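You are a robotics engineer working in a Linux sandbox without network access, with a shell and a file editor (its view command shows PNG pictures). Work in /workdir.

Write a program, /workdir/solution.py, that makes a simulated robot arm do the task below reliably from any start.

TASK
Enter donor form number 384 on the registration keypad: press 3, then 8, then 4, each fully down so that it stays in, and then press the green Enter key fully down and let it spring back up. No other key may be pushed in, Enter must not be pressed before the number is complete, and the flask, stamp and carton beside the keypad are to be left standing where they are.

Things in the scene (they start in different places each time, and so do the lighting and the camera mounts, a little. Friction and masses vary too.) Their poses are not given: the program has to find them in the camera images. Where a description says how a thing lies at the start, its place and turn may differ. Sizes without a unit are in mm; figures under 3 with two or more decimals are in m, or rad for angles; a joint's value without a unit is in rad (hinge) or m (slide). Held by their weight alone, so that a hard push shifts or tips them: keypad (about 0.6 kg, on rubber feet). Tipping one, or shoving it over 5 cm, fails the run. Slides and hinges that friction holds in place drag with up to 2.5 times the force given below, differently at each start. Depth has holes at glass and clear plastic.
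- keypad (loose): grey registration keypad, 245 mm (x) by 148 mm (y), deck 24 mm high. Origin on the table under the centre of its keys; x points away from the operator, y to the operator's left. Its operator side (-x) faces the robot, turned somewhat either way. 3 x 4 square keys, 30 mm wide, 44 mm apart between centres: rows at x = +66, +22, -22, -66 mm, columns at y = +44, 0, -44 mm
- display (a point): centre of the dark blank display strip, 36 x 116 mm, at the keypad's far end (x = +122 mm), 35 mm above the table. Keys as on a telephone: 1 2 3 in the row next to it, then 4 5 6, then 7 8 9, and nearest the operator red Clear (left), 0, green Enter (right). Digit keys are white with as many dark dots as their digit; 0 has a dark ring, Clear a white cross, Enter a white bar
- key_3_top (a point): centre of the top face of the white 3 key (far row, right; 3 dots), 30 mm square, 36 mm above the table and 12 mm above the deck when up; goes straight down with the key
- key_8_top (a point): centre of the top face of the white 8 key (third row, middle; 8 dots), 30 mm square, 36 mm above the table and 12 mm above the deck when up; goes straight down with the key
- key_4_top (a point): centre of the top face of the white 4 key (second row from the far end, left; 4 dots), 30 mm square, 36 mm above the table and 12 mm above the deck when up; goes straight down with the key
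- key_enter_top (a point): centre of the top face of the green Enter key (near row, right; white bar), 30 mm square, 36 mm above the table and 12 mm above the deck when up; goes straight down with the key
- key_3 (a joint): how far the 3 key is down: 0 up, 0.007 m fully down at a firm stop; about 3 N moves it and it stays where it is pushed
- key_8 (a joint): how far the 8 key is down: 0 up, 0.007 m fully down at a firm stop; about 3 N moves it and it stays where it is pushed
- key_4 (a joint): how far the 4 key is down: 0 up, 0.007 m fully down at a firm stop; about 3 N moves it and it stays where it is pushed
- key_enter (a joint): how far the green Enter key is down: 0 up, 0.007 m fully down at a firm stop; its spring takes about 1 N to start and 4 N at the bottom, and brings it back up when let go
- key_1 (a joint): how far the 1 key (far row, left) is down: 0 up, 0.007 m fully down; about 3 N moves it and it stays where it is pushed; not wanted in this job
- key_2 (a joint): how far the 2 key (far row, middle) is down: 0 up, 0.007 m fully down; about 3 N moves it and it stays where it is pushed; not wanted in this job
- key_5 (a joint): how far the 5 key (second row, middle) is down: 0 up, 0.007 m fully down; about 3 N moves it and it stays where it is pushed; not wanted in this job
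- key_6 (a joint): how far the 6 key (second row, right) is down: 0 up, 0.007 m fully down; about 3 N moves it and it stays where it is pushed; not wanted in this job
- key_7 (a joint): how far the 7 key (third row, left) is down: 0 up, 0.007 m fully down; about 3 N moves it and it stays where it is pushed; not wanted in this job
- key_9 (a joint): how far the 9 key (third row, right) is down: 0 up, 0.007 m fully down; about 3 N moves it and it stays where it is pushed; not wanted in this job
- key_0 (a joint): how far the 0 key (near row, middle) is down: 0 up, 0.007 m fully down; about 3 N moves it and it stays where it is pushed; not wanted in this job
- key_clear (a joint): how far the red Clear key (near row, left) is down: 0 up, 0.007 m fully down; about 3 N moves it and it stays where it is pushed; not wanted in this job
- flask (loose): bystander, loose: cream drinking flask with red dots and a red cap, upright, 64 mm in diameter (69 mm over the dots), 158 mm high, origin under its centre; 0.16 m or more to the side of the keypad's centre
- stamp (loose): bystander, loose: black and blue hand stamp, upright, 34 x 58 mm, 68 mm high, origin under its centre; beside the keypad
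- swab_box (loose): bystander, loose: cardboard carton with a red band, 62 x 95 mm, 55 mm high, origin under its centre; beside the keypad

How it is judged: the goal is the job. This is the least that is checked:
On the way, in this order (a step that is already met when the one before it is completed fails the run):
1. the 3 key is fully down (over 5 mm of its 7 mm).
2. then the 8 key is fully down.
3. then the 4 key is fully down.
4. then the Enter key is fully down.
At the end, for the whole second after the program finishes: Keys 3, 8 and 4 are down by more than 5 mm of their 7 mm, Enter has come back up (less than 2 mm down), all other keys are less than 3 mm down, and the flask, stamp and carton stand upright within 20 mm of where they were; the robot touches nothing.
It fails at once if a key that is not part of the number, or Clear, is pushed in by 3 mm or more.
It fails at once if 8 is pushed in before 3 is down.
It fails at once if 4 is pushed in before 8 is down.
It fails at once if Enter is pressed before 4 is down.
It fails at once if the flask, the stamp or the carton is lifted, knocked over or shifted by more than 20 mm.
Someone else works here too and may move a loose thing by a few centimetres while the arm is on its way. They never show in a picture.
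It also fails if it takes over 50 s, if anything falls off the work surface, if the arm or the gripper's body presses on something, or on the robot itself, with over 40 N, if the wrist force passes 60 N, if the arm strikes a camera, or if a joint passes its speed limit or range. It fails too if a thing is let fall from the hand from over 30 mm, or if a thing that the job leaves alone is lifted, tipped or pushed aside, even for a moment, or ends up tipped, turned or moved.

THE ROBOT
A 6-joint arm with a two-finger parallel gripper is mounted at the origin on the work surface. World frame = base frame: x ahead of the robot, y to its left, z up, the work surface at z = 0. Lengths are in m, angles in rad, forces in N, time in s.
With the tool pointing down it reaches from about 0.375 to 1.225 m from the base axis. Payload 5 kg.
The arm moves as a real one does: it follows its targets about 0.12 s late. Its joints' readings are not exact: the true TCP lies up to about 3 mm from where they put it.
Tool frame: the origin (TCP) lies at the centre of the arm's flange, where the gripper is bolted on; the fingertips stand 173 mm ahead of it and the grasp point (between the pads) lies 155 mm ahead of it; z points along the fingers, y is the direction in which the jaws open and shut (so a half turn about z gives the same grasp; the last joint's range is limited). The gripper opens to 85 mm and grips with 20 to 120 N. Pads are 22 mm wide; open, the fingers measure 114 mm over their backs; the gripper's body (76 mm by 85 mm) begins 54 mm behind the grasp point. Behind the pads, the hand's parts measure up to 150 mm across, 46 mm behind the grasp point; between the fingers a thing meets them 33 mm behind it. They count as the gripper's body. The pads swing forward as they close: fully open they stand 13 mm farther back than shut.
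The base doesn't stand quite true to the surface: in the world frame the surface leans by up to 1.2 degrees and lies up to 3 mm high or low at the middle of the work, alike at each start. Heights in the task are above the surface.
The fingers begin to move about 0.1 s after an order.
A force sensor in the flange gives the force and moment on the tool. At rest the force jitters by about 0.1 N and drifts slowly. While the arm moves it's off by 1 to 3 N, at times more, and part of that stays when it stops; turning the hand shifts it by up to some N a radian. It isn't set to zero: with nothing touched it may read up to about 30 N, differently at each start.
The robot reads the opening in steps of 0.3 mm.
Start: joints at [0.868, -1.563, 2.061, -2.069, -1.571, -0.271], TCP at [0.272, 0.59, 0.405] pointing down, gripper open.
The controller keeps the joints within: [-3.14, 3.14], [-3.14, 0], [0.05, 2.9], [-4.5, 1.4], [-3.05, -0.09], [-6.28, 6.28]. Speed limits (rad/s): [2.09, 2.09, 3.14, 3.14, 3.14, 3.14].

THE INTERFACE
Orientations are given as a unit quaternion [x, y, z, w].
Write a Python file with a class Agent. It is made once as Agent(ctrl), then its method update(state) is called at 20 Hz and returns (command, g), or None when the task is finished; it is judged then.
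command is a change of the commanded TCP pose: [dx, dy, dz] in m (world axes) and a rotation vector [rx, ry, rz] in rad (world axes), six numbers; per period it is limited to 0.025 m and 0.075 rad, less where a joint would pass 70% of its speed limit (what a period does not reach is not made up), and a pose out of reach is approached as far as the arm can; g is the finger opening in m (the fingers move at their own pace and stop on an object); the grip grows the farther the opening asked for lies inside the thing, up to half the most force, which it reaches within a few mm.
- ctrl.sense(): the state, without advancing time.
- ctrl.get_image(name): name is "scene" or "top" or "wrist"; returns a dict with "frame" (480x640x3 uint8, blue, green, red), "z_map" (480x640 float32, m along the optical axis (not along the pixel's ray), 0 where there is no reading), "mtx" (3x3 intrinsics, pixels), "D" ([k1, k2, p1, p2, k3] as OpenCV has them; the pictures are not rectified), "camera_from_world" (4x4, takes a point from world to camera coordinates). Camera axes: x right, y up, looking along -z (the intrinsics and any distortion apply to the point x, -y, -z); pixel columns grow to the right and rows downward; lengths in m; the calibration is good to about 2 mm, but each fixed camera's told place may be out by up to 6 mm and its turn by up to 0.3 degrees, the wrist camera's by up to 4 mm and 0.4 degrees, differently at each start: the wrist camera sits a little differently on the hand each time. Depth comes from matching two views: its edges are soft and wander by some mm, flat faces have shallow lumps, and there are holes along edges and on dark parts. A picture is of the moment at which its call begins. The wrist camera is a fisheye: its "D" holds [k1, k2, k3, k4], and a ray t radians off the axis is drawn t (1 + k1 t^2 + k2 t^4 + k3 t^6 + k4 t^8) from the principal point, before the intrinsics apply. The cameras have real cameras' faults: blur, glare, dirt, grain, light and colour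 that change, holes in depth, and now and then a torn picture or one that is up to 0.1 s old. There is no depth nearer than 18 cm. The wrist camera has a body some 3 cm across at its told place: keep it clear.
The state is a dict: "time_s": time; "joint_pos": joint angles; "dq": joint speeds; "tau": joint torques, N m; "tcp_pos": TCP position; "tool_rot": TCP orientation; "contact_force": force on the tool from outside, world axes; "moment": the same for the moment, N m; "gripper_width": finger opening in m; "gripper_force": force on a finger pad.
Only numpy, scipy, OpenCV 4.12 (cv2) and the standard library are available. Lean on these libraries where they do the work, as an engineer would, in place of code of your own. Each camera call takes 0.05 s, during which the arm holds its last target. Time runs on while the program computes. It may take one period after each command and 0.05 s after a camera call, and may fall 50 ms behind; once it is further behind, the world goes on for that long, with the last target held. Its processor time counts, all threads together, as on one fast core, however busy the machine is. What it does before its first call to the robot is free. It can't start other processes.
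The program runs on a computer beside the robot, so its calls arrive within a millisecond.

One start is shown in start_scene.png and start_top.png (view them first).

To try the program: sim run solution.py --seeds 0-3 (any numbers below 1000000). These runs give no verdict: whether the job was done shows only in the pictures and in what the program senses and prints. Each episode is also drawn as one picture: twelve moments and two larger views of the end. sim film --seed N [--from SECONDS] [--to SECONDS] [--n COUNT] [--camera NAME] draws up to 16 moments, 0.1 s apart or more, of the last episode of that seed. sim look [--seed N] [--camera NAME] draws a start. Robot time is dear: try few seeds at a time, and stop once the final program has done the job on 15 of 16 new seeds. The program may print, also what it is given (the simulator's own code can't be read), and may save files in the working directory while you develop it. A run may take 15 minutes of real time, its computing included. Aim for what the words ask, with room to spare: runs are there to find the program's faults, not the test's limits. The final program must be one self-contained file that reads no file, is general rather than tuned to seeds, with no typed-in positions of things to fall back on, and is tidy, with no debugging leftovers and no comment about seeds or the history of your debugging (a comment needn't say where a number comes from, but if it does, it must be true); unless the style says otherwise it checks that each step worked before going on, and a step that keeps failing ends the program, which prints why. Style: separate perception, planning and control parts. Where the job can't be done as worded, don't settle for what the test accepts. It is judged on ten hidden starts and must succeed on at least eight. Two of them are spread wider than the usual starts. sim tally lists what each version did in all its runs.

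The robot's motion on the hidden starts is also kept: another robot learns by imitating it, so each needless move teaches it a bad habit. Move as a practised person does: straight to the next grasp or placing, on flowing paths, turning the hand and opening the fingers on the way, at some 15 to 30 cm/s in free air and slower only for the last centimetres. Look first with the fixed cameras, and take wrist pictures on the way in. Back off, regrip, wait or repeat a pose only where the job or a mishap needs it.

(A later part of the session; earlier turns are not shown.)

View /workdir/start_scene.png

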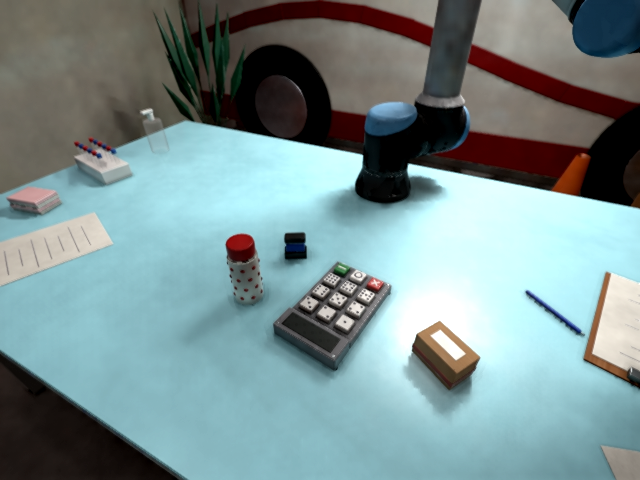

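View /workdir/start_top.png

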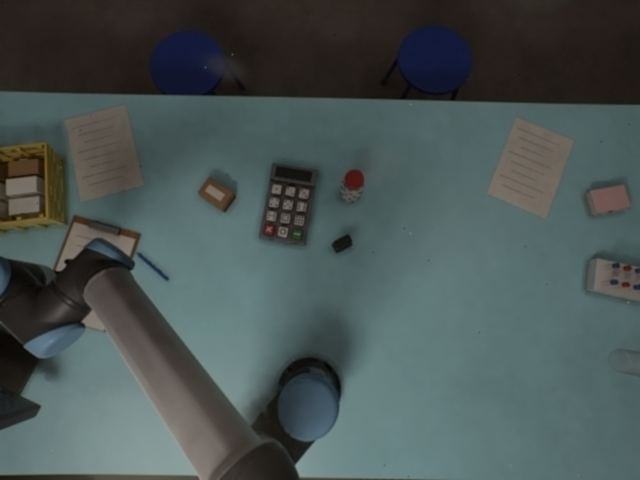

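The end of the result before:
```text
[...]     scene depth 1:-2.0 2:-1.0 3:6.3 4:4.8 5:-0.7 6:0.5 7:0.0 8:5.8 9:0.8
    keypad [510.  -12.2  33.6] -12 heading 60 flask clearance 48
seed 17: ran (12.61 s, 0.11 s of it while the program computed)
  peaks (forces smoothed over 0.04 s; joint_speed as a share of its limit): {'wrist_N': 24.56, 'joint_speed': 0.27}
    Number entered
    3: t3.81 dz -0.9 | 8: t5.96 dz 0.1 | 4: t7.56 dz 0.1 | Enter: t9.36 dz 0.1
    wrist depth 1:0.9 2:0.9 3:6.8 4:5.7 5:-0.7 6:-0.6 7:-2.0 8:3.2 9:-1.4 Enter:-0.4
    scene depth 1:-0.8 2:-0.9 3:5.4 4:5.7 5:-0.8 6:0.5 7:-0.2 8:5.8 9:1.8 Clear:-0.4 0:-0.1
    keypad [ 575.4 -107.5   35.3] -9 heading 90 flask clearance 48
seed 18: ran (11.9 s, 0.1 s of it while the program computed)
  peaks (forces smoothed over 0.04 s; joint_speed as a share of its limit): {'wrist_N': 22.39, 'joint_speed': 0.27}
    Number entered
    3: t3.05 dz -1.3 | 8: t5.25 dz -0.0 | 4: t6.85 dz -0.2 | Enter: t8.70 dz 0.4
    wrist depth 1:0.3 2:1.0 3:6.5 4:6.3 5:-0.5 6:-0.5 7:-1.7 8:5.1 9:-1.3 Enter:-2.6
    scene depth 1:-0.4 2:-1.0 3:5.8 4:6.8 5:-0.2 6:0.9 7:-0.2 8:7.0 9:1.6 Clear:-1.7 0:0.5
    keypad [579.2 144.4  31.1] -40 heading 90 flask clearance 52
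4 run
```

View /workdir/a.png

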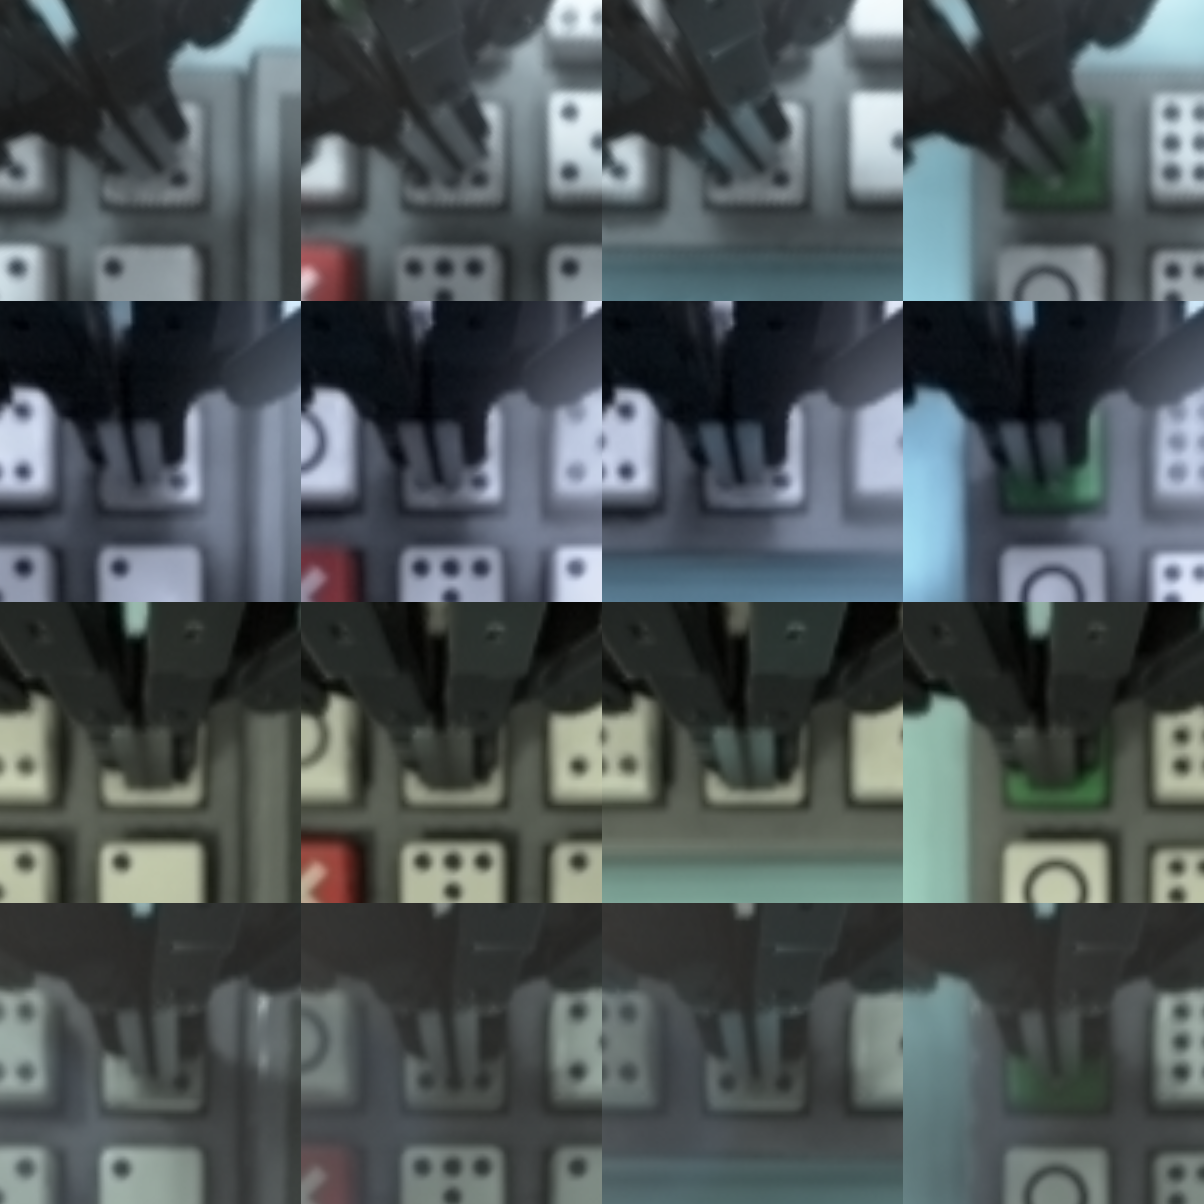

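```bash
cd /workdir; sed -n '285,800p' solution.py; awk 'length>112' solution.py
```

```text

def key_depth(picture, keypad, name):
    """How far a key stands below the key tops, from its parallax; None if it is not seen."""
    seen = match_keys(picture, keypad, [name])
    if not seen:
        return None
    ray = keypad.point(seen[name][0]) - picture.eye
    miss = (keypad.key(name) - picture.eye - ray)[:2]
    return -ray[2] * (miss @ ray[:2]) / (ray[:2] @ ray[:2])


class Scene:
    """What is known of the keypad and the flask, kept up to date picture by picture."""

    FIXED_ERROR = 0.006
    WRIST_ERROR = 0.0015
    PICTURE_AGE = 0.1
    TRACK_REACH = 0.07
    TRACK_TURNS = np.radians(np.arange(-21, 22, 7))
    SEARCH_REACH = 0.10
    SEARCH_TURNS = np.radians(np.arange(-105, 106, 7))

    def __init__(self, ctrl):
        self.ctrl = ctrl
        self.keypad = None
        self.flask = None
        self.confirmed = False          # the latest picture showed the keypad where it was expected
        self.raised = list(KEYS)
        self._variance = self.FIXED_ERROR ** 2
        self._heights = []
        self._touch = None

    def survey(self):
        """Find the table, the keypad and the flask with the fixed cameras."""
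        for _ in range(3):
            pictures = [Picture(self.ctrl.get_image(name)) for name in ("top", "scene")]
            clouds = [work_points(picture) for picture in pictures]
            planes = [plane for plane in map(fit_table, clouds) if plane is not None]
            if planes and self._search(pictures, clouds, np.mean(planes, axis=0)):
                if self.flask is None:
                    self._see_flask(Picture(self.ctrl.get_image("wrist")))
                return
        raise Failure("the fixed cameras do not show the keypad")

    def _search(self, pictures, clouds, table):
        for picture, cloud in zip(pictures, clouds):
            xy = widest_slab(cloud, table)
            rough = Keypad(np.append(xy, table @ [*xy, 1] + KEY_HEIGHT), 0.0, table[:2])
            sighting = find_keypad(picture, rough, self.SEARCH_REACH, self.SEARCH_TURNS, self.raised)
            if sighting and sighting.key_count >= 8:
                self.keypad = sighting.keypad
                self._heights = [self._level(self.keypad.centre)]
                for other in pictures:
                    self._see_flask(other)
                    if other is not picture:
                        self._see_keypad(other, 0.0)
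                return True
        return False

    def look(self, camera, hand_speed):
        """Take one picture and update; hand_speed is how fast the hand moves across the table."""
        picture = Picture(self.ctrl.get_image(camera))
        self._see_keypad(picture, hand_speed)
        self._see_flask(picture)

    def _see_flask(self, picture):
        flask = find_flask(picture, self.keypad)
        if flask is not None:
            self.flask = flask

    def _see_keypad(self, picture, hand_speed):
        self.confirmed = False
        sighting = find_keypad(picture, self.keypad, self.TRACK_REACH, self.TRACK_TURNS, self.raised)
        if sighting is None or sighting.key_count < (3 if picture.fisheye else 5):
            return
        seen, known = sighting.keypad, self.keypad
        # A wrist picture may be old, which misplaces the keypad by the way the hand has come since.
        lag = self.PICTURE_AGE * hand_speed if picture.fisheye else 0.0
        error = self.WRIST_ERROR if picture.fisheye else self.FIXED_ERROR
        variance = error ** 2 + (lag / 10) ** 2
        gap = max(np.linalg.norm((seen.key(name) - known.key(name))[:2]) for name in SEQUENCE)
        tolerance = 0.003 + 2 * np.sqrt(self._variance + error ** 2)
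        self.confirmed = gap < tolerance
        if self.confirmed:
            gain = self._variance / (self._variance + variance)
        elif gap > tolerance + lag and sighting.key_count >= 5:
            gain = 1.0                  # the keypad has been moved
        else:
            return                      # inconclusive: a later picture decides
        if picture.fisheye or not self.confirmed:       # a fixed camera's error does not average out
            self._variance = gain * variance
        if picture.fisheye:
            self._heights.append(self._level(seen.centre))
        xy = known.centre[:2] + gain * (seen.centre - known.centre)[:2]
        centre = np.append(xy, np.median(self._heights) + known.slope @ xy)
        self.keypad = Keypad(centre, known.yaw + gain * wrap(seen.yaw - known.yaw), known.slope)

    def _level(self, point):
        """Height of a point with the table's slope taken out."""
        return point[2] - self.keypad.slope @ point[:2]

    @property
    def height_error(self):
        """How far the true key tops may lie from where key_top puts them."""
        return 0.004 if self._touch is None else 0.0015

    def key_top(self, name):
        """Centre of a key's top: its place by sight, its height by touch once a key was pressed."""
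        top = self.keypad.key(name)
        if self._touch is not None:
            top[2] = self._touch + self.keypad.slope @ top[:2]
        return top

    def note_pressed(self, name, stop):
        self._touch = self._level(stop) + KEY_TRAVEL
        if name != "Enter":
            self.raised.remove(name)

    def depth_of(self, name):
        """How far a key is down according to a new wrist picture; None if that does not show it."""
        picture = Picture(self.ctrl.get_image("wrist"))
        sighting = refine_pose(picture, self.keypad, [key for key in self.raised if key != name])
        if sighting is None or sighting.key_count < 3:
            return None
        return key_depth(picture, sighting.keypad, name)


# ----------------------------------------------------------------------------------------------
# Planning (positions are those of the fingertips; heading is the direction of tool x)
# ----------------------------------------------------------------------------------------------

HOVER = 0.010               # paths to a key end this far above its top
HOP_RISE = 0.040            # height of a hop's control points above its ends
RETREAT = 0.075
WANTED_CLEARANCE = 0.045
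LEAST_CLEARANCE = 0.025
CRUISE_SPEED = 0.28
ACCELERATION = 0.55
TURN_RATE = 0.9
TURN_ACCELERATION = 3.0
TURN_LEAD = 0.12            # the hand's turn is to be over this far before a path's end
BOW_RADIUS = 0.48           # keeps the approach from cutting in too close to the base

# The shut hand as spheres: along the heading, to its left, above the fingertips, radius.
HAND = np.array([[0, 0, 0.012, 0.015], [0, 0, 0.045, 0.035],
                 [0, 0.042, 0.075, 0.027], [0, -0.042, 0.075, 0.027],
                 [0, 0, 0.105, 0.048], [0, 0, 0.145, 0.048], [0, 0, 0.19, 0.05],
                 [0.068, -0.009, 0.143, 0.022]])        # the last is the wrist camera


def clearance(tips, headings, flask):
    """Least gap between the hand and the flask over the given hand poses."""
    if flask is None:
        return np.inf
    headings = np.reshape(headings, (-1, 1))
    spheres = (tips[:, :1] + 1j * tips[:, 1:2]) + (HAND[:, 0] + 1j * HAND[:, 1]) * np.exp(1j * headings)
    beside = np.maximum(abs(spheres - complex(*flask[:2])) - FLASK_RADIUS, 0)
    above = np.maximum(tips[:, 2:] + HAND[:, 2] - flask[2], 0)
    return (np.hypot(beside, above) - HAND[:, 3]).min()


def typing_clearance(keypad, heading, flask):
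    """Least gap between the hand and the flask on the way from key to key."""
    bottoms = np.array([keypad.key(name) - KEY_TRAVEL * UP for name in SEQUENCE])
    return clearance(np.linspace(bottoms[:-1], bottoms[1:], 5).reshape(-1, 3), heading, flask)


def choose_heading(keypad, flask, present):
    """A heading for all the presses: clear of the flask, little turning, the keys in view."""
    best_view = keypad.yaw + np.pi / 2      # camera on the left: the hand hides the fewest keys

    def cost(heading):
        shortfall = max(WANTED_CLEARANCE - typing_clearance(keypad, heading, flask), 0)
        return 120 * shortfall + abs(wrap(heading - best_view)) + 0.5 * abs(heading - present)

    return min(present + wrap(best_view + np.radians(np.arange(0, 360, 15)) - present), key=cost)


class Path:
    """A cubic Bezier curve, followed by arc length, whose end can be moved on the way."""

    def __init__(self, *controls):
        u = np.linspace(0, 1, 120)[:, None]
        weights = (1 - u) ** 3, 3 * u * (1 - u) ** 2, 3 * u ** 2 * (1 - u), u ** 3
        self._set(sum(weight * point for weight, point in zip(weights, controls)))

    def _set(self, points):
        self.points = points
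        self.marks = np.r_[0, np.cumsum(np.linalg.norm(np.diff(points, axis=0), axis=1))]
        self.done = 0.0

    def _at(self, distance):
        return np.array([np.interp(distance, self.marks, axis) for axis in self.points.T]).T

    @property
    def remaining(self):
        return self.marks[-1] - self.done

    def advance(self, distance):
        self.done = min(self.done + distance, self.marks[-1])
        return self._at(self.done)

    def retarget(self, end):
        """Bend what is left of the path so that it finishes at a new end."""
        rest = self._at(np.linspace(self.done, self.marks[-1], 120))
        self._set(rest + smoothstep(np.linspace(0, 1.25, 120))[:, None] * (end - rest[-1]))


def plan_approach(start, end, start_heading, end_heading, flask):
    """A swoop that comes down steeply on the end, no higher than the flask makes necessary.

    If the flask has not been seen, the highest swoop is taken.
    """
    lead = start + 0.45 * (end - start) * [1, 1, 0]
    lead[:2] *= max(BOW_RADIUS / np.hypot(*lead[:2]), 1.0)
    wanted = min(WANTED_CLEARANCE + 0.02, clearance(end[None], end_heading, flask) - 0.005)
    rises = np.arange(0.13, 0.38, 0.03)
    for rise in rises if flask is not None else rises[-1:]:
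        path = Path(start, lead + max(rise - 0.22, 0) * UP, end + rise * UP, end)
        turned = np.clip(path.marks / (path.marks[-1] - TURN_LEAD), 0, 1)
        if clearance(path.points, start_heading + turned * (end_heading - start_heading), flask) > wanted:
            break
    return path


def plan_hop(start, end):
    """An arch that leaves one key straight up and comes straight down on the next."""
    return Path(start, start + (HOP_RISE + HOVER) * UP, end + (HOP_RISE - HOVER) * UP, end)


def plan_line(start, end):
    return Path(*np.linspace(start, end, 4))


def pace(speed, turn_rate, remaining, turn, end_speed, dt):
    """Speed and turn rate for the next dt, given the way and the size of the turn still to go."""
    way_to_turn = max(remaining - TURN_LEAD, 0.02)
    cruise = np.clip(TURN_RATE * way_to_turn / max(turn, 1e-6), 0.1, CRUISE_SPEED)
    braking = np.sqrt(end_speed ** 2 + 2 * ACCELERATION * max(remaining - speed * dt / 2, 0))
    speed = min(np.clip(cruise, speed - ACCELERATION * dt, speed + ACCELERATION * dt), max(braking, 0.02))
    return speed, min(turn * speed / way_to_turn, turn / dt, turn_rate + TURN_ACCELERATION * dt, TURN_RATE)


# ----------------------------------------------------------------------------------------------
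# Control
# ----------------------------------------------------------------------------------------------

APPROACH_LOOKS = ((0.30, "scene"), (0.15, "wrist"), (0.08, "wrist"), (0.025, "wrist"))  # way left, camera
HOP_LOOKS = ((0.02, "wrist"),)
ARRIVAL_SPEED = 0.05
STROKE_SPEED = 0.035
CREEP_SPEED = 0.007
TOUCH_FORCE = 2.2
STOP_FORCE = 12.0           # well above the heaviest drag of a key
BUMP_FORCE = 18.0
OVERTRAVEL = 0.010          # a press gives up this far below where the stop should be
STOP_TOLERANCE = 0.0015
AIM_TOLERANCE = 0.005
ATTEMPTS = 3
TIME_LIMIT = 45.0


def felt_travel(heights, forces):
    """Whether a press met a key's resistance over the key's travel before it came to a stop."""
    above_stop, forces = np.array(heights) - heights[-1], np.array(forces)
    sinking = forces[(above_stop > 0.001) & (above_stop < KEY_TRAVEL - 0.0015)]
    in_air = forces[above_stop > KEY_TRAVEL + 0.0005]
    return len(sinking) > 0 and len(in_air) > 0 and np.median(sinking) - np.median(in_air) > TOUCH_FORCE / 2


class Arm:
    """Turns wanted fingertip poses into commands. The hand points down, its fingers shut."""

    MAX_STEP = 0.0245
    MAX_TURN = 0.073

    def __init__(self, state):
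        self.state = state
        self.velocity = np.zeros(3)
        self.speed = 0.0
        self.free_force = self.force
        self.resync()

    @property
    def tip(self):
        return self.state["tcp_pos"] + Rotation.from_quat(self.state["tool_rot"]).apply(TIP_LENGTH * UP)

    @property
    def force(self):
        return np.asarray(self.state["contact_force"])

    def sense(self, state):
        elapsed = state["time_s"] - self.state["time_s"]
        if elapsed > 0:
            self.velocity = (state["tcp_pos"] - self.state["tcp_pos"]) / elapsed
        self.state = state

    def resync(self):
        """Take the measured pose for the commanded one, which holds while the arm is at rest."""
        self._rotation = Rotation.from_quat(self.state["tool_rot"])
        self.target = self.state["tcp_pos"] - TIP_LENGTH * UP
        ahead = self._rotation.apply([1, 0, 0])
        self.heading = np.arctan2(ahead[1], ahead[0])

    def command(self, target, turn=0.0):
        step = target - self.target
        step *= min(1.0, self.MAX_STEP / max(np.linalg.norm(step), 1e-9))
        self.target = self.target + step
        self.heading += np.clip(turn, -self.MAX_TURN, self.MAX_TURN)
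        rotation = Rotation.from_euler("xz", [np.pi, self.heading])
        spin, self._rotation = (rotation * self._rotation.inv()).as_rotvec(), rotation
        return np.r_[step, spin], 0.0

    def hold(self, periods):
        self.speed = 0.0
        for _ in range(periods):
            yield self.command(self.target)


class Agent:
    """Runs the job as a generator that yields one command a period."""

    def __init__(self, ctrl):
        self.arm = Arm(ctrl.sense())
        self.scene = Scene(ctrl)
        self.heading = self.arm.heading
        self.job = self.run()

    def update(self, state):
        self.arm.sense(state)
        if state["time_s"] > TIME_LIMIT:
            print("Stopped: out of time")
            return None
        return next(self.job, None)

    def run(self):
        try:
            self.scene.survey()
        except Failure as failure:
            print(f"Stopped: {failure}")
            return
        try:
            for name in SEQUENCE:
                yield from self.go_to(name)
                yield from self.enter(name)
        except Failure as failure:
            print(f"Stopped: {failure}")
            yield from self.lift(RETREAT)
            return
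        yield from self.lift(RETREAT)
        self.check_enter_released()

    def hover_point(self, name):
        return self.scene.key_top(name) + HOVER * UP

    def go_to(self, name):
        """Travel to just above a key: a swoop to the first, a hop to each of the others."""
        arm, scene = self.arm, self.scene
        if name == SEQUENCE[0]:
            self.heading = choose_heading(scene.keypad, scene.flask, arm.heading)
            path = plan_approach(arm.target, self.hover_point(name), arm.heading, self.heading, scene.flask)
            yield from self.follow(path, name, APPROACH_LOOKS)
        else:
            yield from self.follow(plan_hop(arm.target, self.hover_point(name)), name, HOP_LOOKS)

    def enter(self, name):
        """Press a key once the aim is confirmed; after a mishap, back off, look and try again."""
        arm, scene = self.arm, self.scene
        for attempt in range(ATTEMPTS):
            if attempt:
                yield from self.come_again(name)
            if not scene.confirmed:
                yield from self.confirm(name)
            if not scene.confirmed:
                trouble = "the pictures do not confirm where the keypad is"
            elif not (yield from self.line_up(name)):
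                trouble = "the fingertips do not get above it"
            elif not (yield from self.press(name)):
                trouble = "it was not felt to go down to its stop"
            else:
                scene.note_pressed(name, arm.tip)
                return
            print(f"Key {name}: {trouble}")
        raise Failure(f"key {name} failed {ATTEMPTS} times: {trouble}")

    def confirm(self, name):
        """Look from where the hand is until a picture agrees with what is known."""
        for camera in ("wrist", "scene", "wrist"):
            yield from self.arm.hold(1)
            self.look(camera)
            if self.scene.confirmed:
                return

    def come_again(self, name):
        """Rise for a wider view, find the keypad afresh and come back down."""
        yield from self.lift(RETREAT)
        self.arm.resync()
        self.look("scene")
        self.look("wrist")
        end = self.hover_point(name)
        over = np.append(end[:2], self.arm.target[2])
        yield from self.follow(Path(self.arm.target, over, over, end), name, APPROACH_LOOKS[-1:])

    def line_up(self, name):
        """Make sure that the fingertips are over the key and the hand has finished turning."""
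        arm = self.arm
        for _ in range(24):
            hover, turn = self.hover_point(name), self.heading - arm.heading
            if np.linalg.norm((arm.tip - hover)[:2]) < AIM_TOLERANCE and abs(turn) < 0.1:
                return True
            arm.speed = 0.0
            step = np.clip(hover - arm.target, -0.005, 0.005)
            yield arm.command(arm.target + step, np.clip(turn, -TURN_RATE * PERIOD, TURN_RATE * PERIOD))
        return False

    def press(self, name):
        """Push straight down, creeping the last of the way, until a stop is felt.

        True if it was the key's own stop: the key was felt to sink, or the stop lay where it should.
        """
        arm = self.arm
        top = self.scene.key_top(name)
        bottom = top[2] - KEY_TRAVEL
        creep_from = bottom + self.scene.height_error
        heights, forces = [arm.tip[2]], [arm.force[2]]
        free = arm.free_force[2]
        while forces[-1] - free < STOP_FORCE:
            if heights[-1] < bottom - OVERTRAVEL:
                return False
            if len(forces) > 2 and forces[-1] - np.median(forces[:-1]) > TOUCH_FORCE:
                creep_from = max(creep_from, heights[-1] - KEY_TRAVEL + 0.001)
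            stroke = np.clip(arm.target[2] - creep_from, CREEP_SPEED * PERIOD, STROKE_SPEED * PERIOD)
            yield arm.command(np.append(top[:2], arm.target[2] - stroke))
            heights.append(arm.tip[2])
            forces.append(arm.force[2])
        arm.speed = ARRIVAL_SPEED
        return felt_travel(heights, forces) or abs(heights[-1] - bottom) < STOP_TOLERANCE

    def lift(self, height):
        yield from self.follow(plan_line(self.arm.target, self.arm.target + height * UP))
        yield from self.arm.hold(4)

    def check_enter_released(self):
        depth = self.scene.depth_of("Enter")
        if depth is None:
            print("Number entered; the wrist camera does not show whether Enter came back up")
        elif depth > 0.6 * KEY_TRAVEL:
            print("Stopped: Enter has not come back up")
        else:
            print("Number entered")

    def look(self, camera):
        """Take a picture, and turn the hand differently if the flask has come too close."""
        scene = self.scene
        scene.look(camera, np.linalg.norm(self.arm.velocity[:2]))
        if typing_clearance(scene.keypad, self.heading, scene.flask) < LEAST_CLEARANCE:
            self.heading = choose_heading(scene.keypad, scene.flask, self.heading)

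    def follow(self, path, name=None, looks=()):
        """Follow a path, to above the named key if there is one, taking pictures on the way.

        A picture costs a period in which the target stands still. The steps before and after it
        are each half a period longer, so that the arm keeps its pace.
        """
        arm, looks = self.arm, list(looks)
        end_speed = ARRIVAL_SPEED if name else 0.0
        start, owed, turn_rate = arm.target, 0.0, 0.0
        while path.remaining > 1e-5:
            looking = bool(looks) and path.remaining - arm.speed * PERIOD < looks[0][0]
            dt = PERIOD + owed + (PERIOD / 2 if looking else 0.0)
            turn = self.heading - arm.heading
            arm.speed, turn_rate = pace(arm.speed, turn_rate, path.remaining, abs(turn), end_speed, dt)
            yield arm.command(path.advance(arm.speed * dt), np.sign(turn) * turn_rate * dt)
            owed = 0.0
            if name and np.linalg.norm(arm.tip - start) > KEY_TRAVEL + 0.002:      # off the last key
                yield from self.watch_force()
            if looking:
                self.look(looks.pop(0)[1])
                path.retarget(self.hover_point(name))
                owed = PERIOD / 2

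    def watch_force(self):
        """Track the sensor's reading in free air, and stop if the hand meets something."""
        arm = self.arm
        if np.linalg.norm(arm.force - arm.free_force) > BUMP_FORCE:
            arm.speed = 0.0
            yield arm.command(arm.tip)
            raise Failure("the hand met something on its way")
        arm.free_force = arm.free_force + 0.2 * (arm.force - arm.free_force)
```

```bash
cd /workdir; python3 - <<'E'
s=open('solution.py').read()
def rep(a,b):
    global s
    assert s.count(a)==1,a
    s=s.replace(a,b)
rep("yield from self.confirm(name)","yield from self.confirm()")
rep("def confirm(self, name):","def confirm(self):")
rep("HOP_RISE = 0.040            # height of a hop's control points above its ends\n","HOP_RISE = 0.050            # a hop's control points: above its start\nHOP_DROP = 0.030            # and above its end\n")
rep("start + (HOP_RISE + HOVER) * UP, end + (HOP_RISE - HOVER) * UP","start + HOP_RISE * UP, end + HOP_DROP * UP")
rep('''        self._heights = []
        self._touch = None
''','''        self._heights = []              # levels of the key tops by sight, one a picture
        self._touch = None              # their level by touch
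''')
open('solution.py','w').write(s)
E
sim run solution.py --seeds 100-107 | grep -v 'printed'
```

```text
seed 100: ran (11.52 s, 0.07 s of it while the program computed)
  peaks (forces smoothed over 0.04 s; joint_speed as a share of its limit): {'wrist_N': 24.23, 'joint_speed': 0.29}
    Number entered
seed 101: ran (12.17 s, 0.07 s of it while the program computed)
  peaks (forces smoothed over 0.04 s; joint_speed as a share of its limit): {'wrist_N': 26.52, 'joint_speed': 0.28}
    Number entered
seed 102: ran (11.39 s, 0.09 s of it while the program computed)
  peaks (forces smoothed over 0.04 s; joint_speed as a share of its limit): {'wrist_N': 26.47, 'joint_speed': 0.28}
    Number entered
seed 103: ran (11.87 s, 0.07 s of it while the program computed)
  peaks (forces smoothed over 0.04 s; joint_speed as a share of its limit): {'wrist_N': 25.24, 'joint_speed': 0.29}
    Number entered
seed 104: ran (11.3 s, 0.1 s of it while the program computed)
  peaks (forces smoothed over 0.04 s; joint_speed as a share of its limit): {'wrist_N': 30.61, 'joint_speed': 0.3}
    Number entered
seed 105: ran (11.18 s, 0.08 s of it while the program computed)
  peaks (forces smoothed over 0.04 s; joint_speed as a share of its limit): {'wrist_N': 28.66, 'joint_speed': 0.28}
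    Number entered
seed 106: ran (12.34 s, 0.09 s of it while the program computed)
  peaks (forces smoothed over 0.04 s; joint_speed as a share of its limit): {'wrist_N': 23.03, 'joint_speed': 0.3}
    Number entered
seed 107: ran (11.23 s, 0.08 s of it while the program computed)
  peaks (forces smoothed over 0.04 s; joint_speed as a share of its limit): {'wrist_N': 26.96, 'joint_speed': 0.31}
    Number entered
seed 100 drawn, picture: /workdir/pics/film_40_100.png
seed 101 drawn, picture: /workdir/pics/film_40_101.png
seed 102 drawn, picture: /workdir/pics/film_40_102.png
seed 103 drawn, picture: /workdir/pics/film_40_103.png
seed 104 drawn, picture: /workdir/pics/film_40_104.png
seed 105 drawn, picture: /workdir/pics/film_40_105.png
seed 106 drawn, picture: /workdir/pics/film_40_106.png
seed 107 drawn, picture: /workdir/pics/film_40_107.png
8 run
```

```bash
cd /workdir; sim run solution.py --seeds 108-115 | grep -v 'printed\|drawn'; python3 - <<'E'
import cv2,glob,numpy as np
fs=[glob.glob(f'pics/film_*_{s}.png')[0] for s in range(100,116)]
a=[];b=[]
for s,f in zip(range(100,116),fs):
    im=cv2.imread(f)
    w=cv2.resize(im[675+120:675+270,220:440],None,fx=2.4,fy=2.4,interpolation=cv2.INTER_CUBIC);cv2.putText(w,str(s),(5,25),0,.8,(0,255,255),2);a.append(w)
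    x,y=im[:225,:300],im[450:675,900:]
    g=lambda i:cv2.normalize(cv2.cvtColor(i,cv2.COLOR_BGR2GRAY),None,0,255,cv2.NORM_MINMAX)
    o=cv2.resize(cv2.merge([g(x),g(x),g(y)])[60:,30:],None,fx=2,fy=2,interpolation=cv2.INTER_CUBIC);cv2.putText(o,str(s),(5,25),0,.8,(0,255,255),2);b.append(o)
for n,t in(('a',a),('b',b)):cv2.imwrite(n+'.png',np.vstack([np.hstack(t[i:i+4]) for i in range(0,16,4)]))
E
sim tally
```

View /workdir/a.png

View /workdir/b.png

```text
seed 108: ran (10.7 s, 0.1 s of it while the program computed)
  peaks (forces smoothed over 0.04 s; joint_speed as a share of its limit): {'wrist_N': 26.85, 'joint_speed': 0.3}
    Number entered
seed 109: ran (11.41 s, 0.11 s of it while the program computed)
  peaks (forces smoothed over 0.04 s; joint_speed as a share of its limit): {'wrist_N': 31.07, 'joint_speed': 0.3}
    Number entered
seed 110: ran (11.7 s, 0.1 s of it while the program computed)
  peaks (forces smoothed over 0.04 s; joint_speed as a share of its limit): {'wrist_N': 28.19, 'joint_speed': 0.26}
    Number entered; the wrist camera does not show whether Enter came back up
seed 111: ran (11.44 s, 0.09 s of it while the program computed)
  peaks (forces smoothed over 0.04 s; joint_speed as a share of its limit): {'wrist_N': 28.27, 'joint_speed': 0.29}
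    Number entered
seed 112: ran (11.05 s, 0.1 s of it while the program computed)
  peaks (forces smoothed over 0.04 s; joint_speed as a share of its limit): {'wrist_N': 29.53, 'joint_speed': 0.29}
    Number entered
seed 113: ran (12.0 s, 0.1 s of it while the program computed)
  peaks (forces smoothed over 0.04 s; joint_speed as a share of its limit): {'wrist_N': 27.0, 'joint_speed': 0.32}
    Number entered
seed 114: ran (11.54 s, 0.09 s of it while the program computed)
  peaks (forces smoothed over 0.04 s; joint_speed as a share of its limit): {'wrist_N': 27.9, 'joint_speed': 0.29}
    Number entered
seed 115: ran (10.54 s, 0.09 s of it while the program computed)
  peaks (forces smoothed over 0.04 s; joint_speed as a share of its limit): {'wrist_N': 24.65, 'joint_speed': 0.31}
    Number entered
8 run
version 1, probe.py: 1 runs, on seeds 0; peak wrist force 0 N, highest fall 0 mm, largest shift of a thing to be left alone 0 mm
version 2, probe.py: 7 runs, on seeds 1-7; peak wrist force 0 N, highest fall 0 mm, largest shift of a thing to be left alone 0 mm
version 3, exp.py: 3 runs, on seeds 0-2; peak wrist force 35 N, highest fall 0 mm, largest shift of a thing to be left alone 0 mm
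version 4, dev.py: 4 runs, on seeds 0-3; peak wrist force 36 N, highest fall 0 mm, largest shift of a thing to be left alone 0 mm
version 5, dev.py: 8 runs, on seeds 4-11; peak wrist force 30 N, highest fall 0 mm, largest shift of a thing to be left alone 0 mm
version 6, f_late.py: 2 runs, on seeds 12-13; peak wrist force 33 N, highest fall 0 mm, largest shift of a thing to be left alone 0 mm
version 7, f_blind.py: 1 runs, on seeds 14; peak wrist force 23 N, highest fall 0 mm, largest shift of a thing to be left alone 0 mm
version 8, f_flask.py: 2 runs, on seeds 10-11; peak wrist force 30 N, highest fall 0 mm, largest shift of a thing to be left alone 0 mm
version 9, aim.py: 4 runs, on seeds 15-18; peak wrist force 29 N, highest fall 0 mm, largest shift of a thing to be left alone 0 mm
version 10, solution.py as it stands: 16 runs, on seeds 100-115; peak wrist force 31 N, highest fall 0 mm, largest shift of a thing to be left alone 0 mm
```

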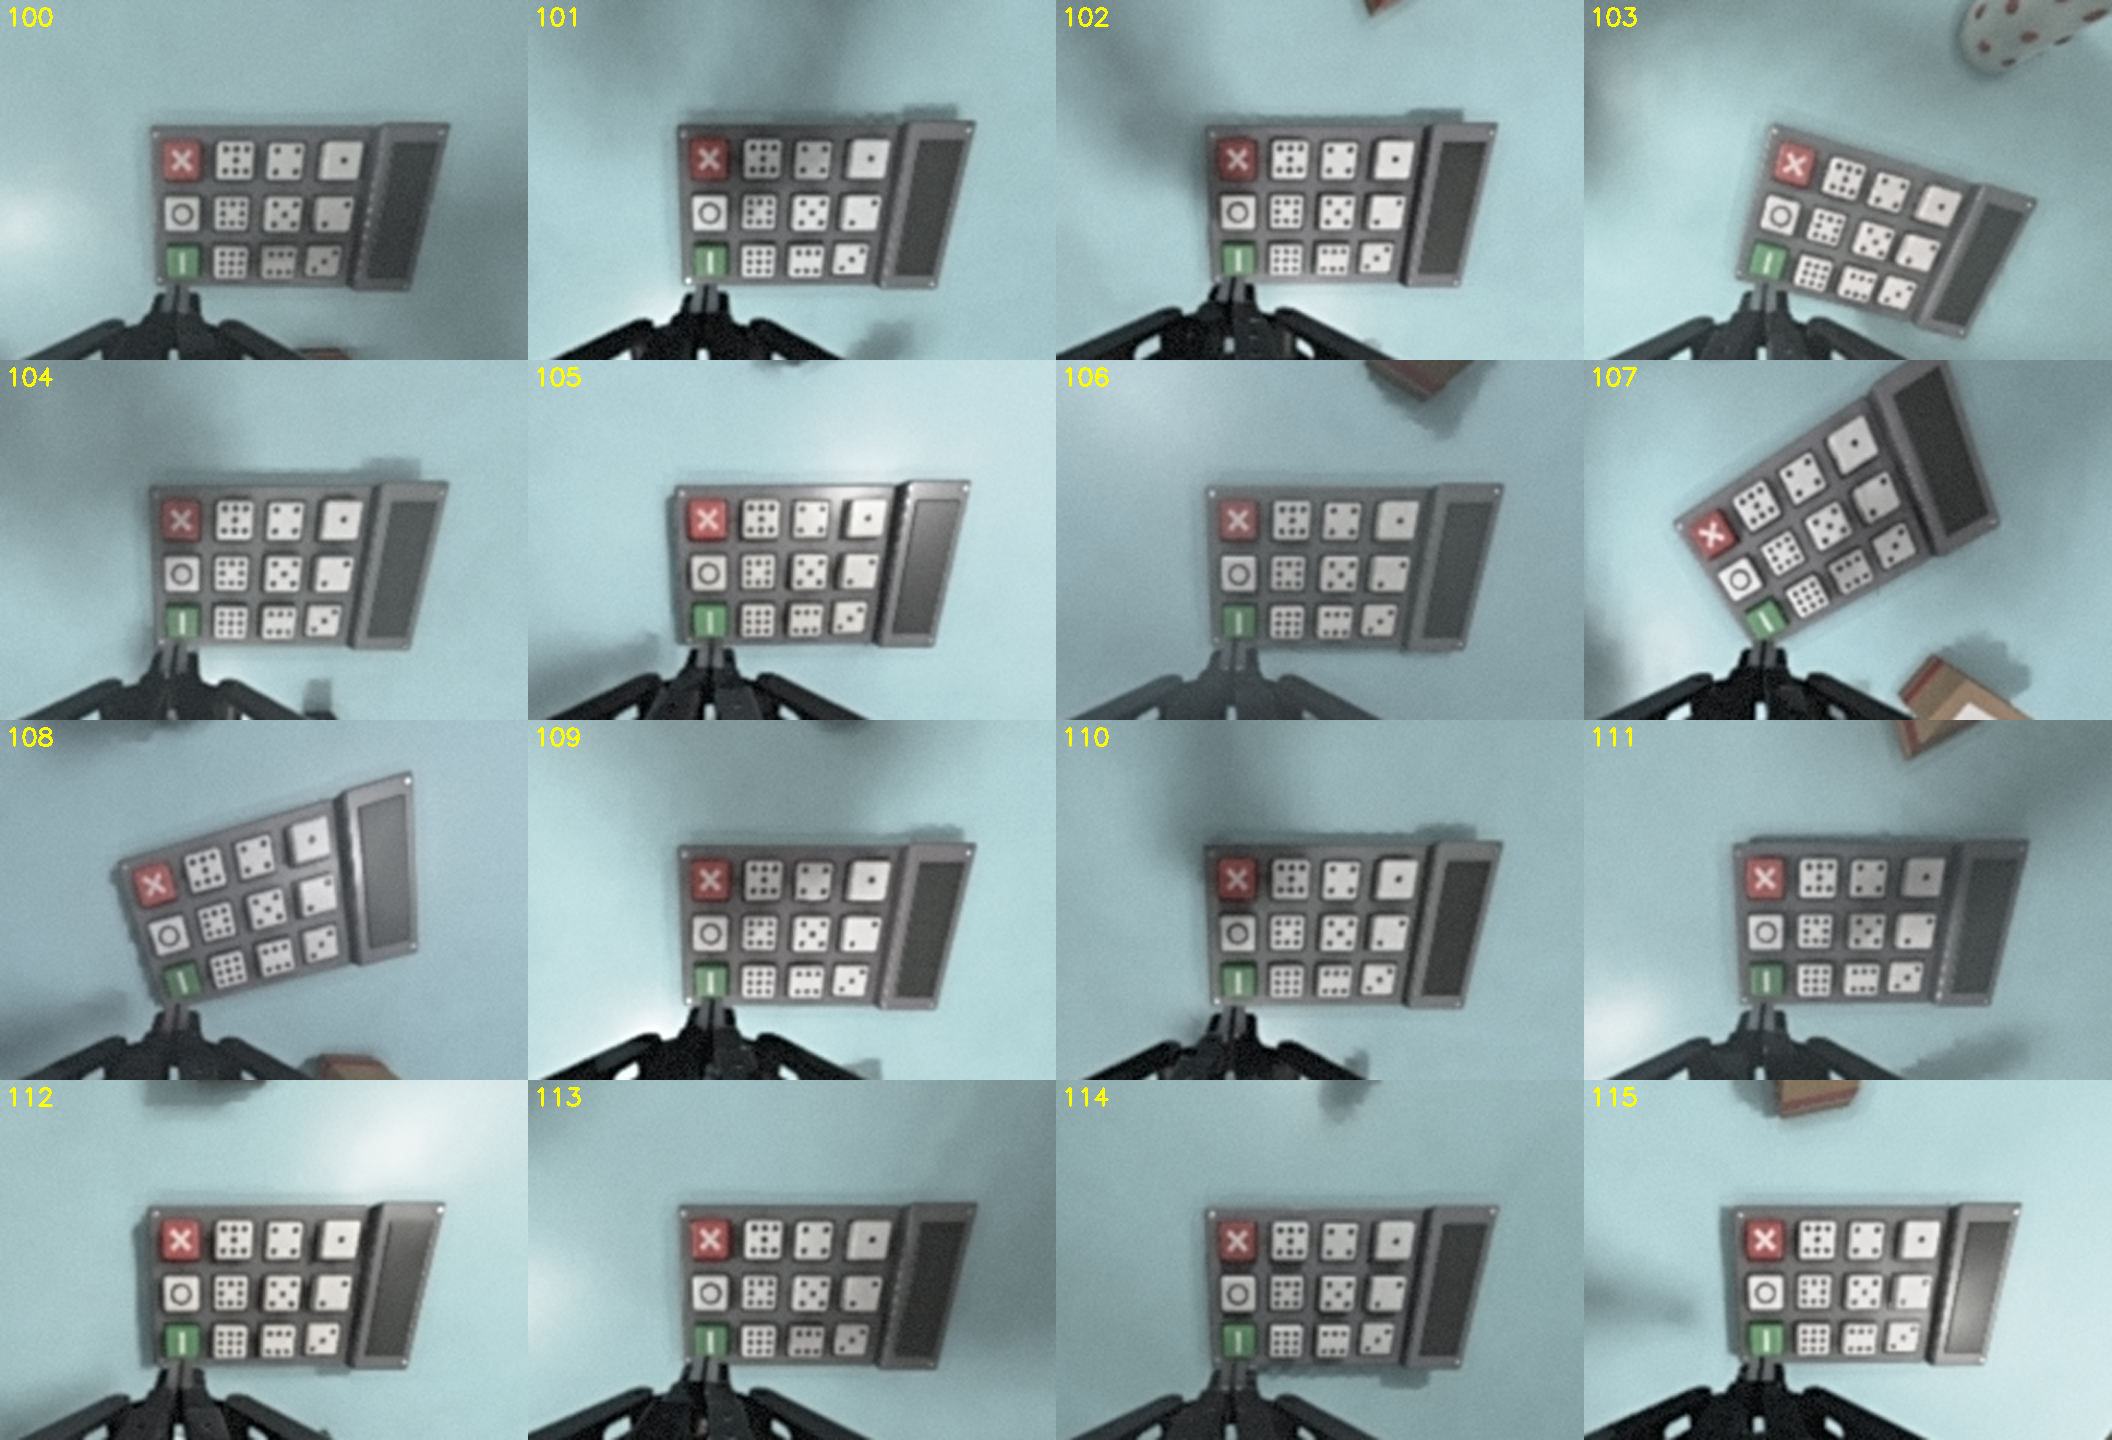

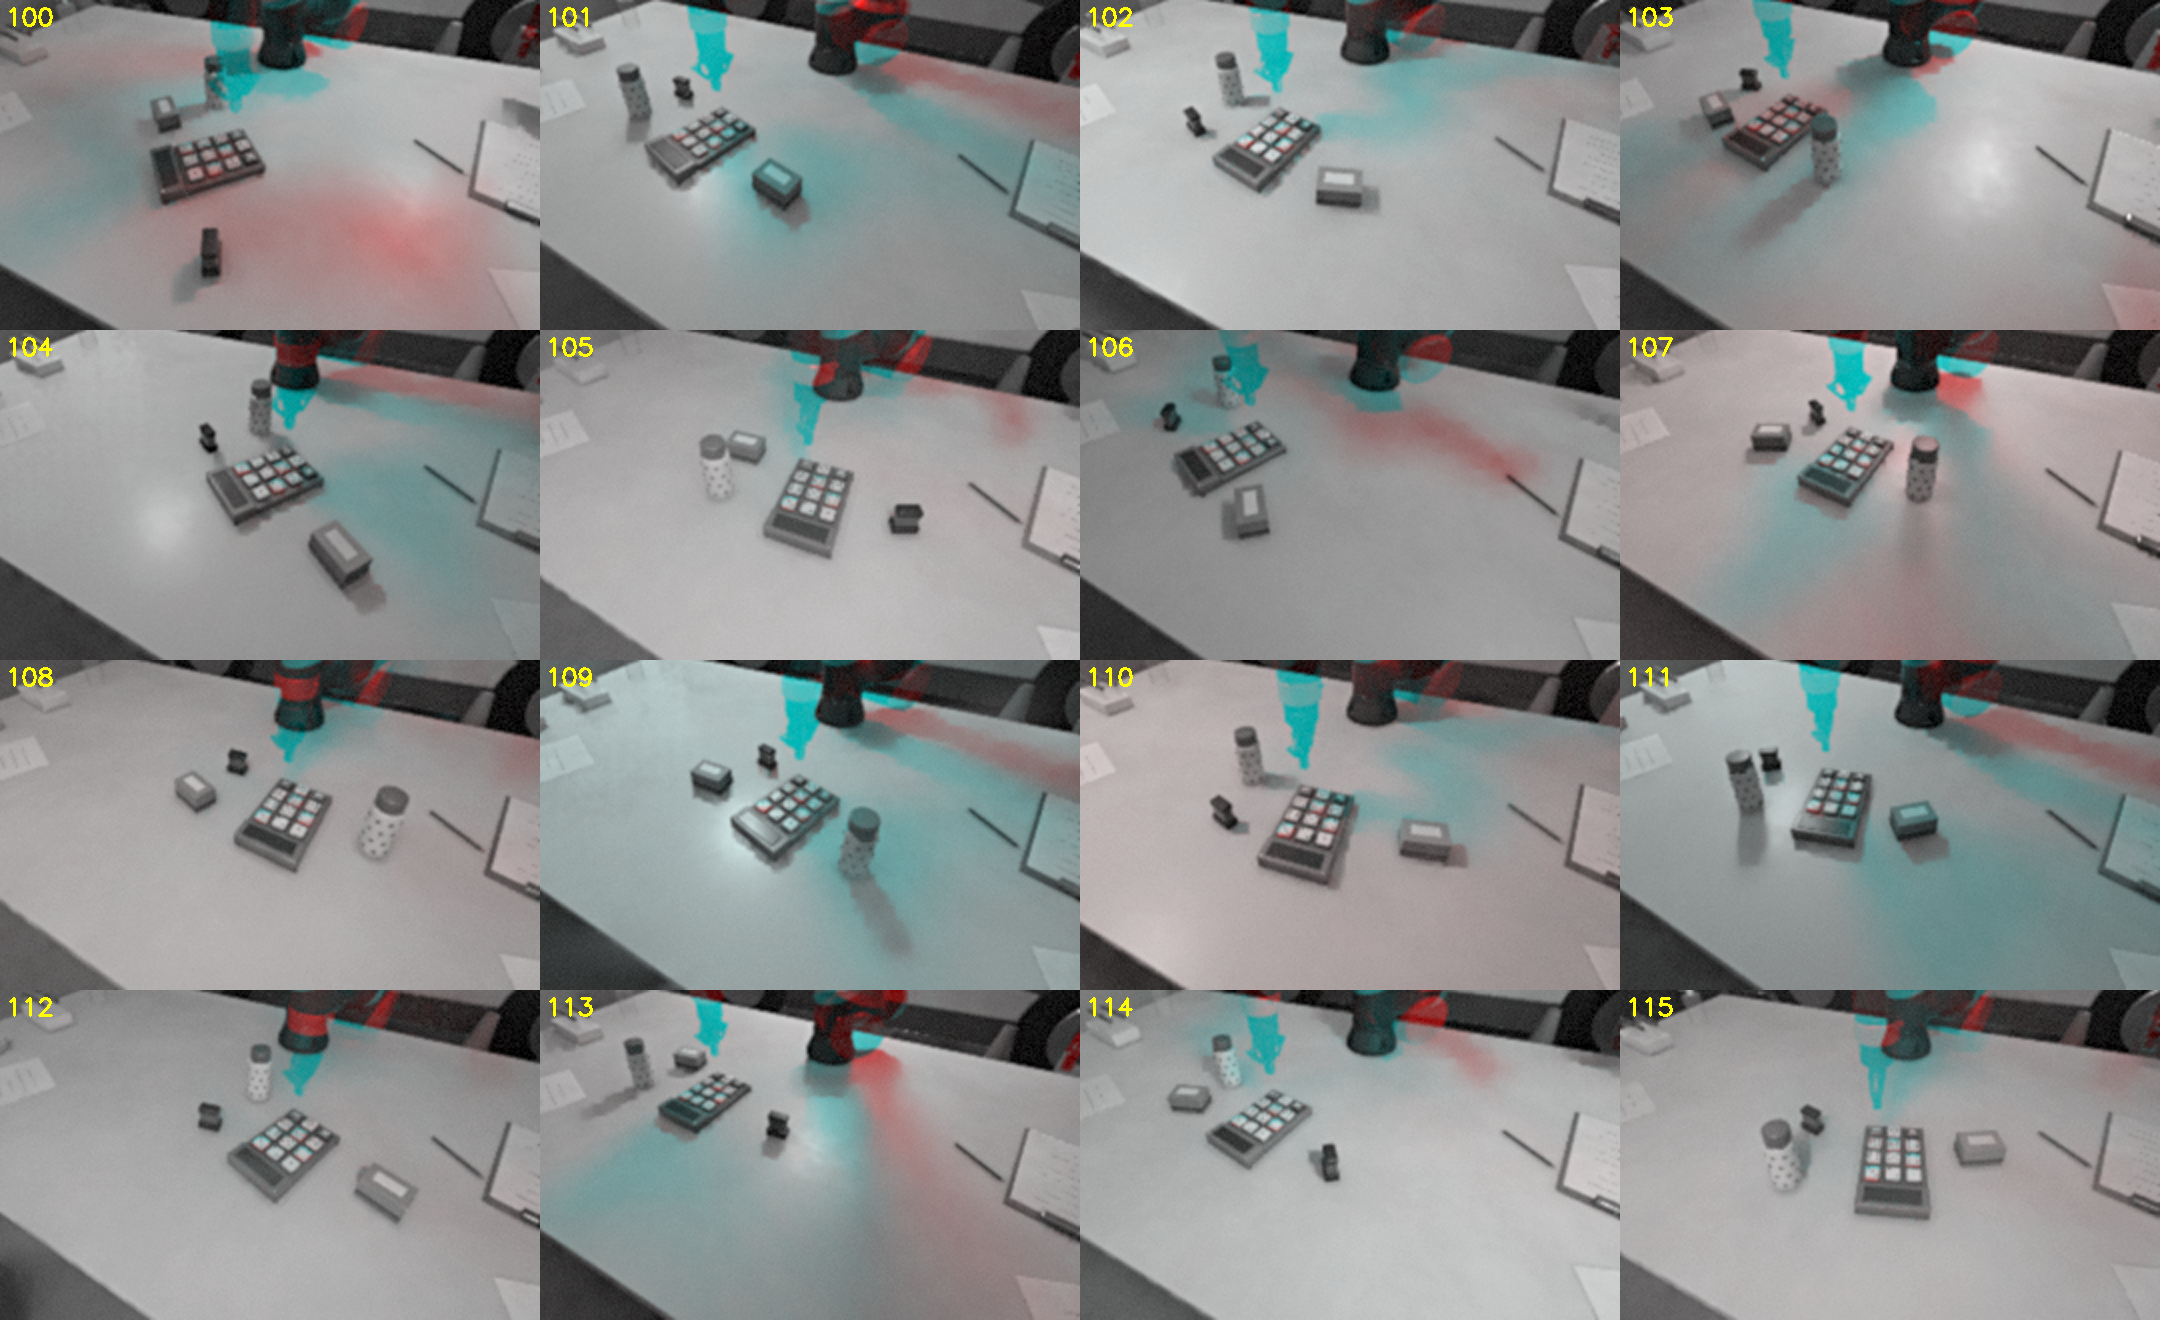

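```bash
cd /workdir; rm -rf data logs __pycache__ a.png b.png probe.py exp.py perc.py salv.py dev.py aim.py fault.py f_*.py t[1-5].py v.py v[2-6].py; ls; sim tally | tail -1
```

```text
pics
solution.py
start_scene.png
start_top.png
version 10, solution.py as it stands: 16 runs, on seeds 100-115; peak wrist force 31 N, highest fall 0 mm, largest shift of a thing to be left alone 0 mm
```

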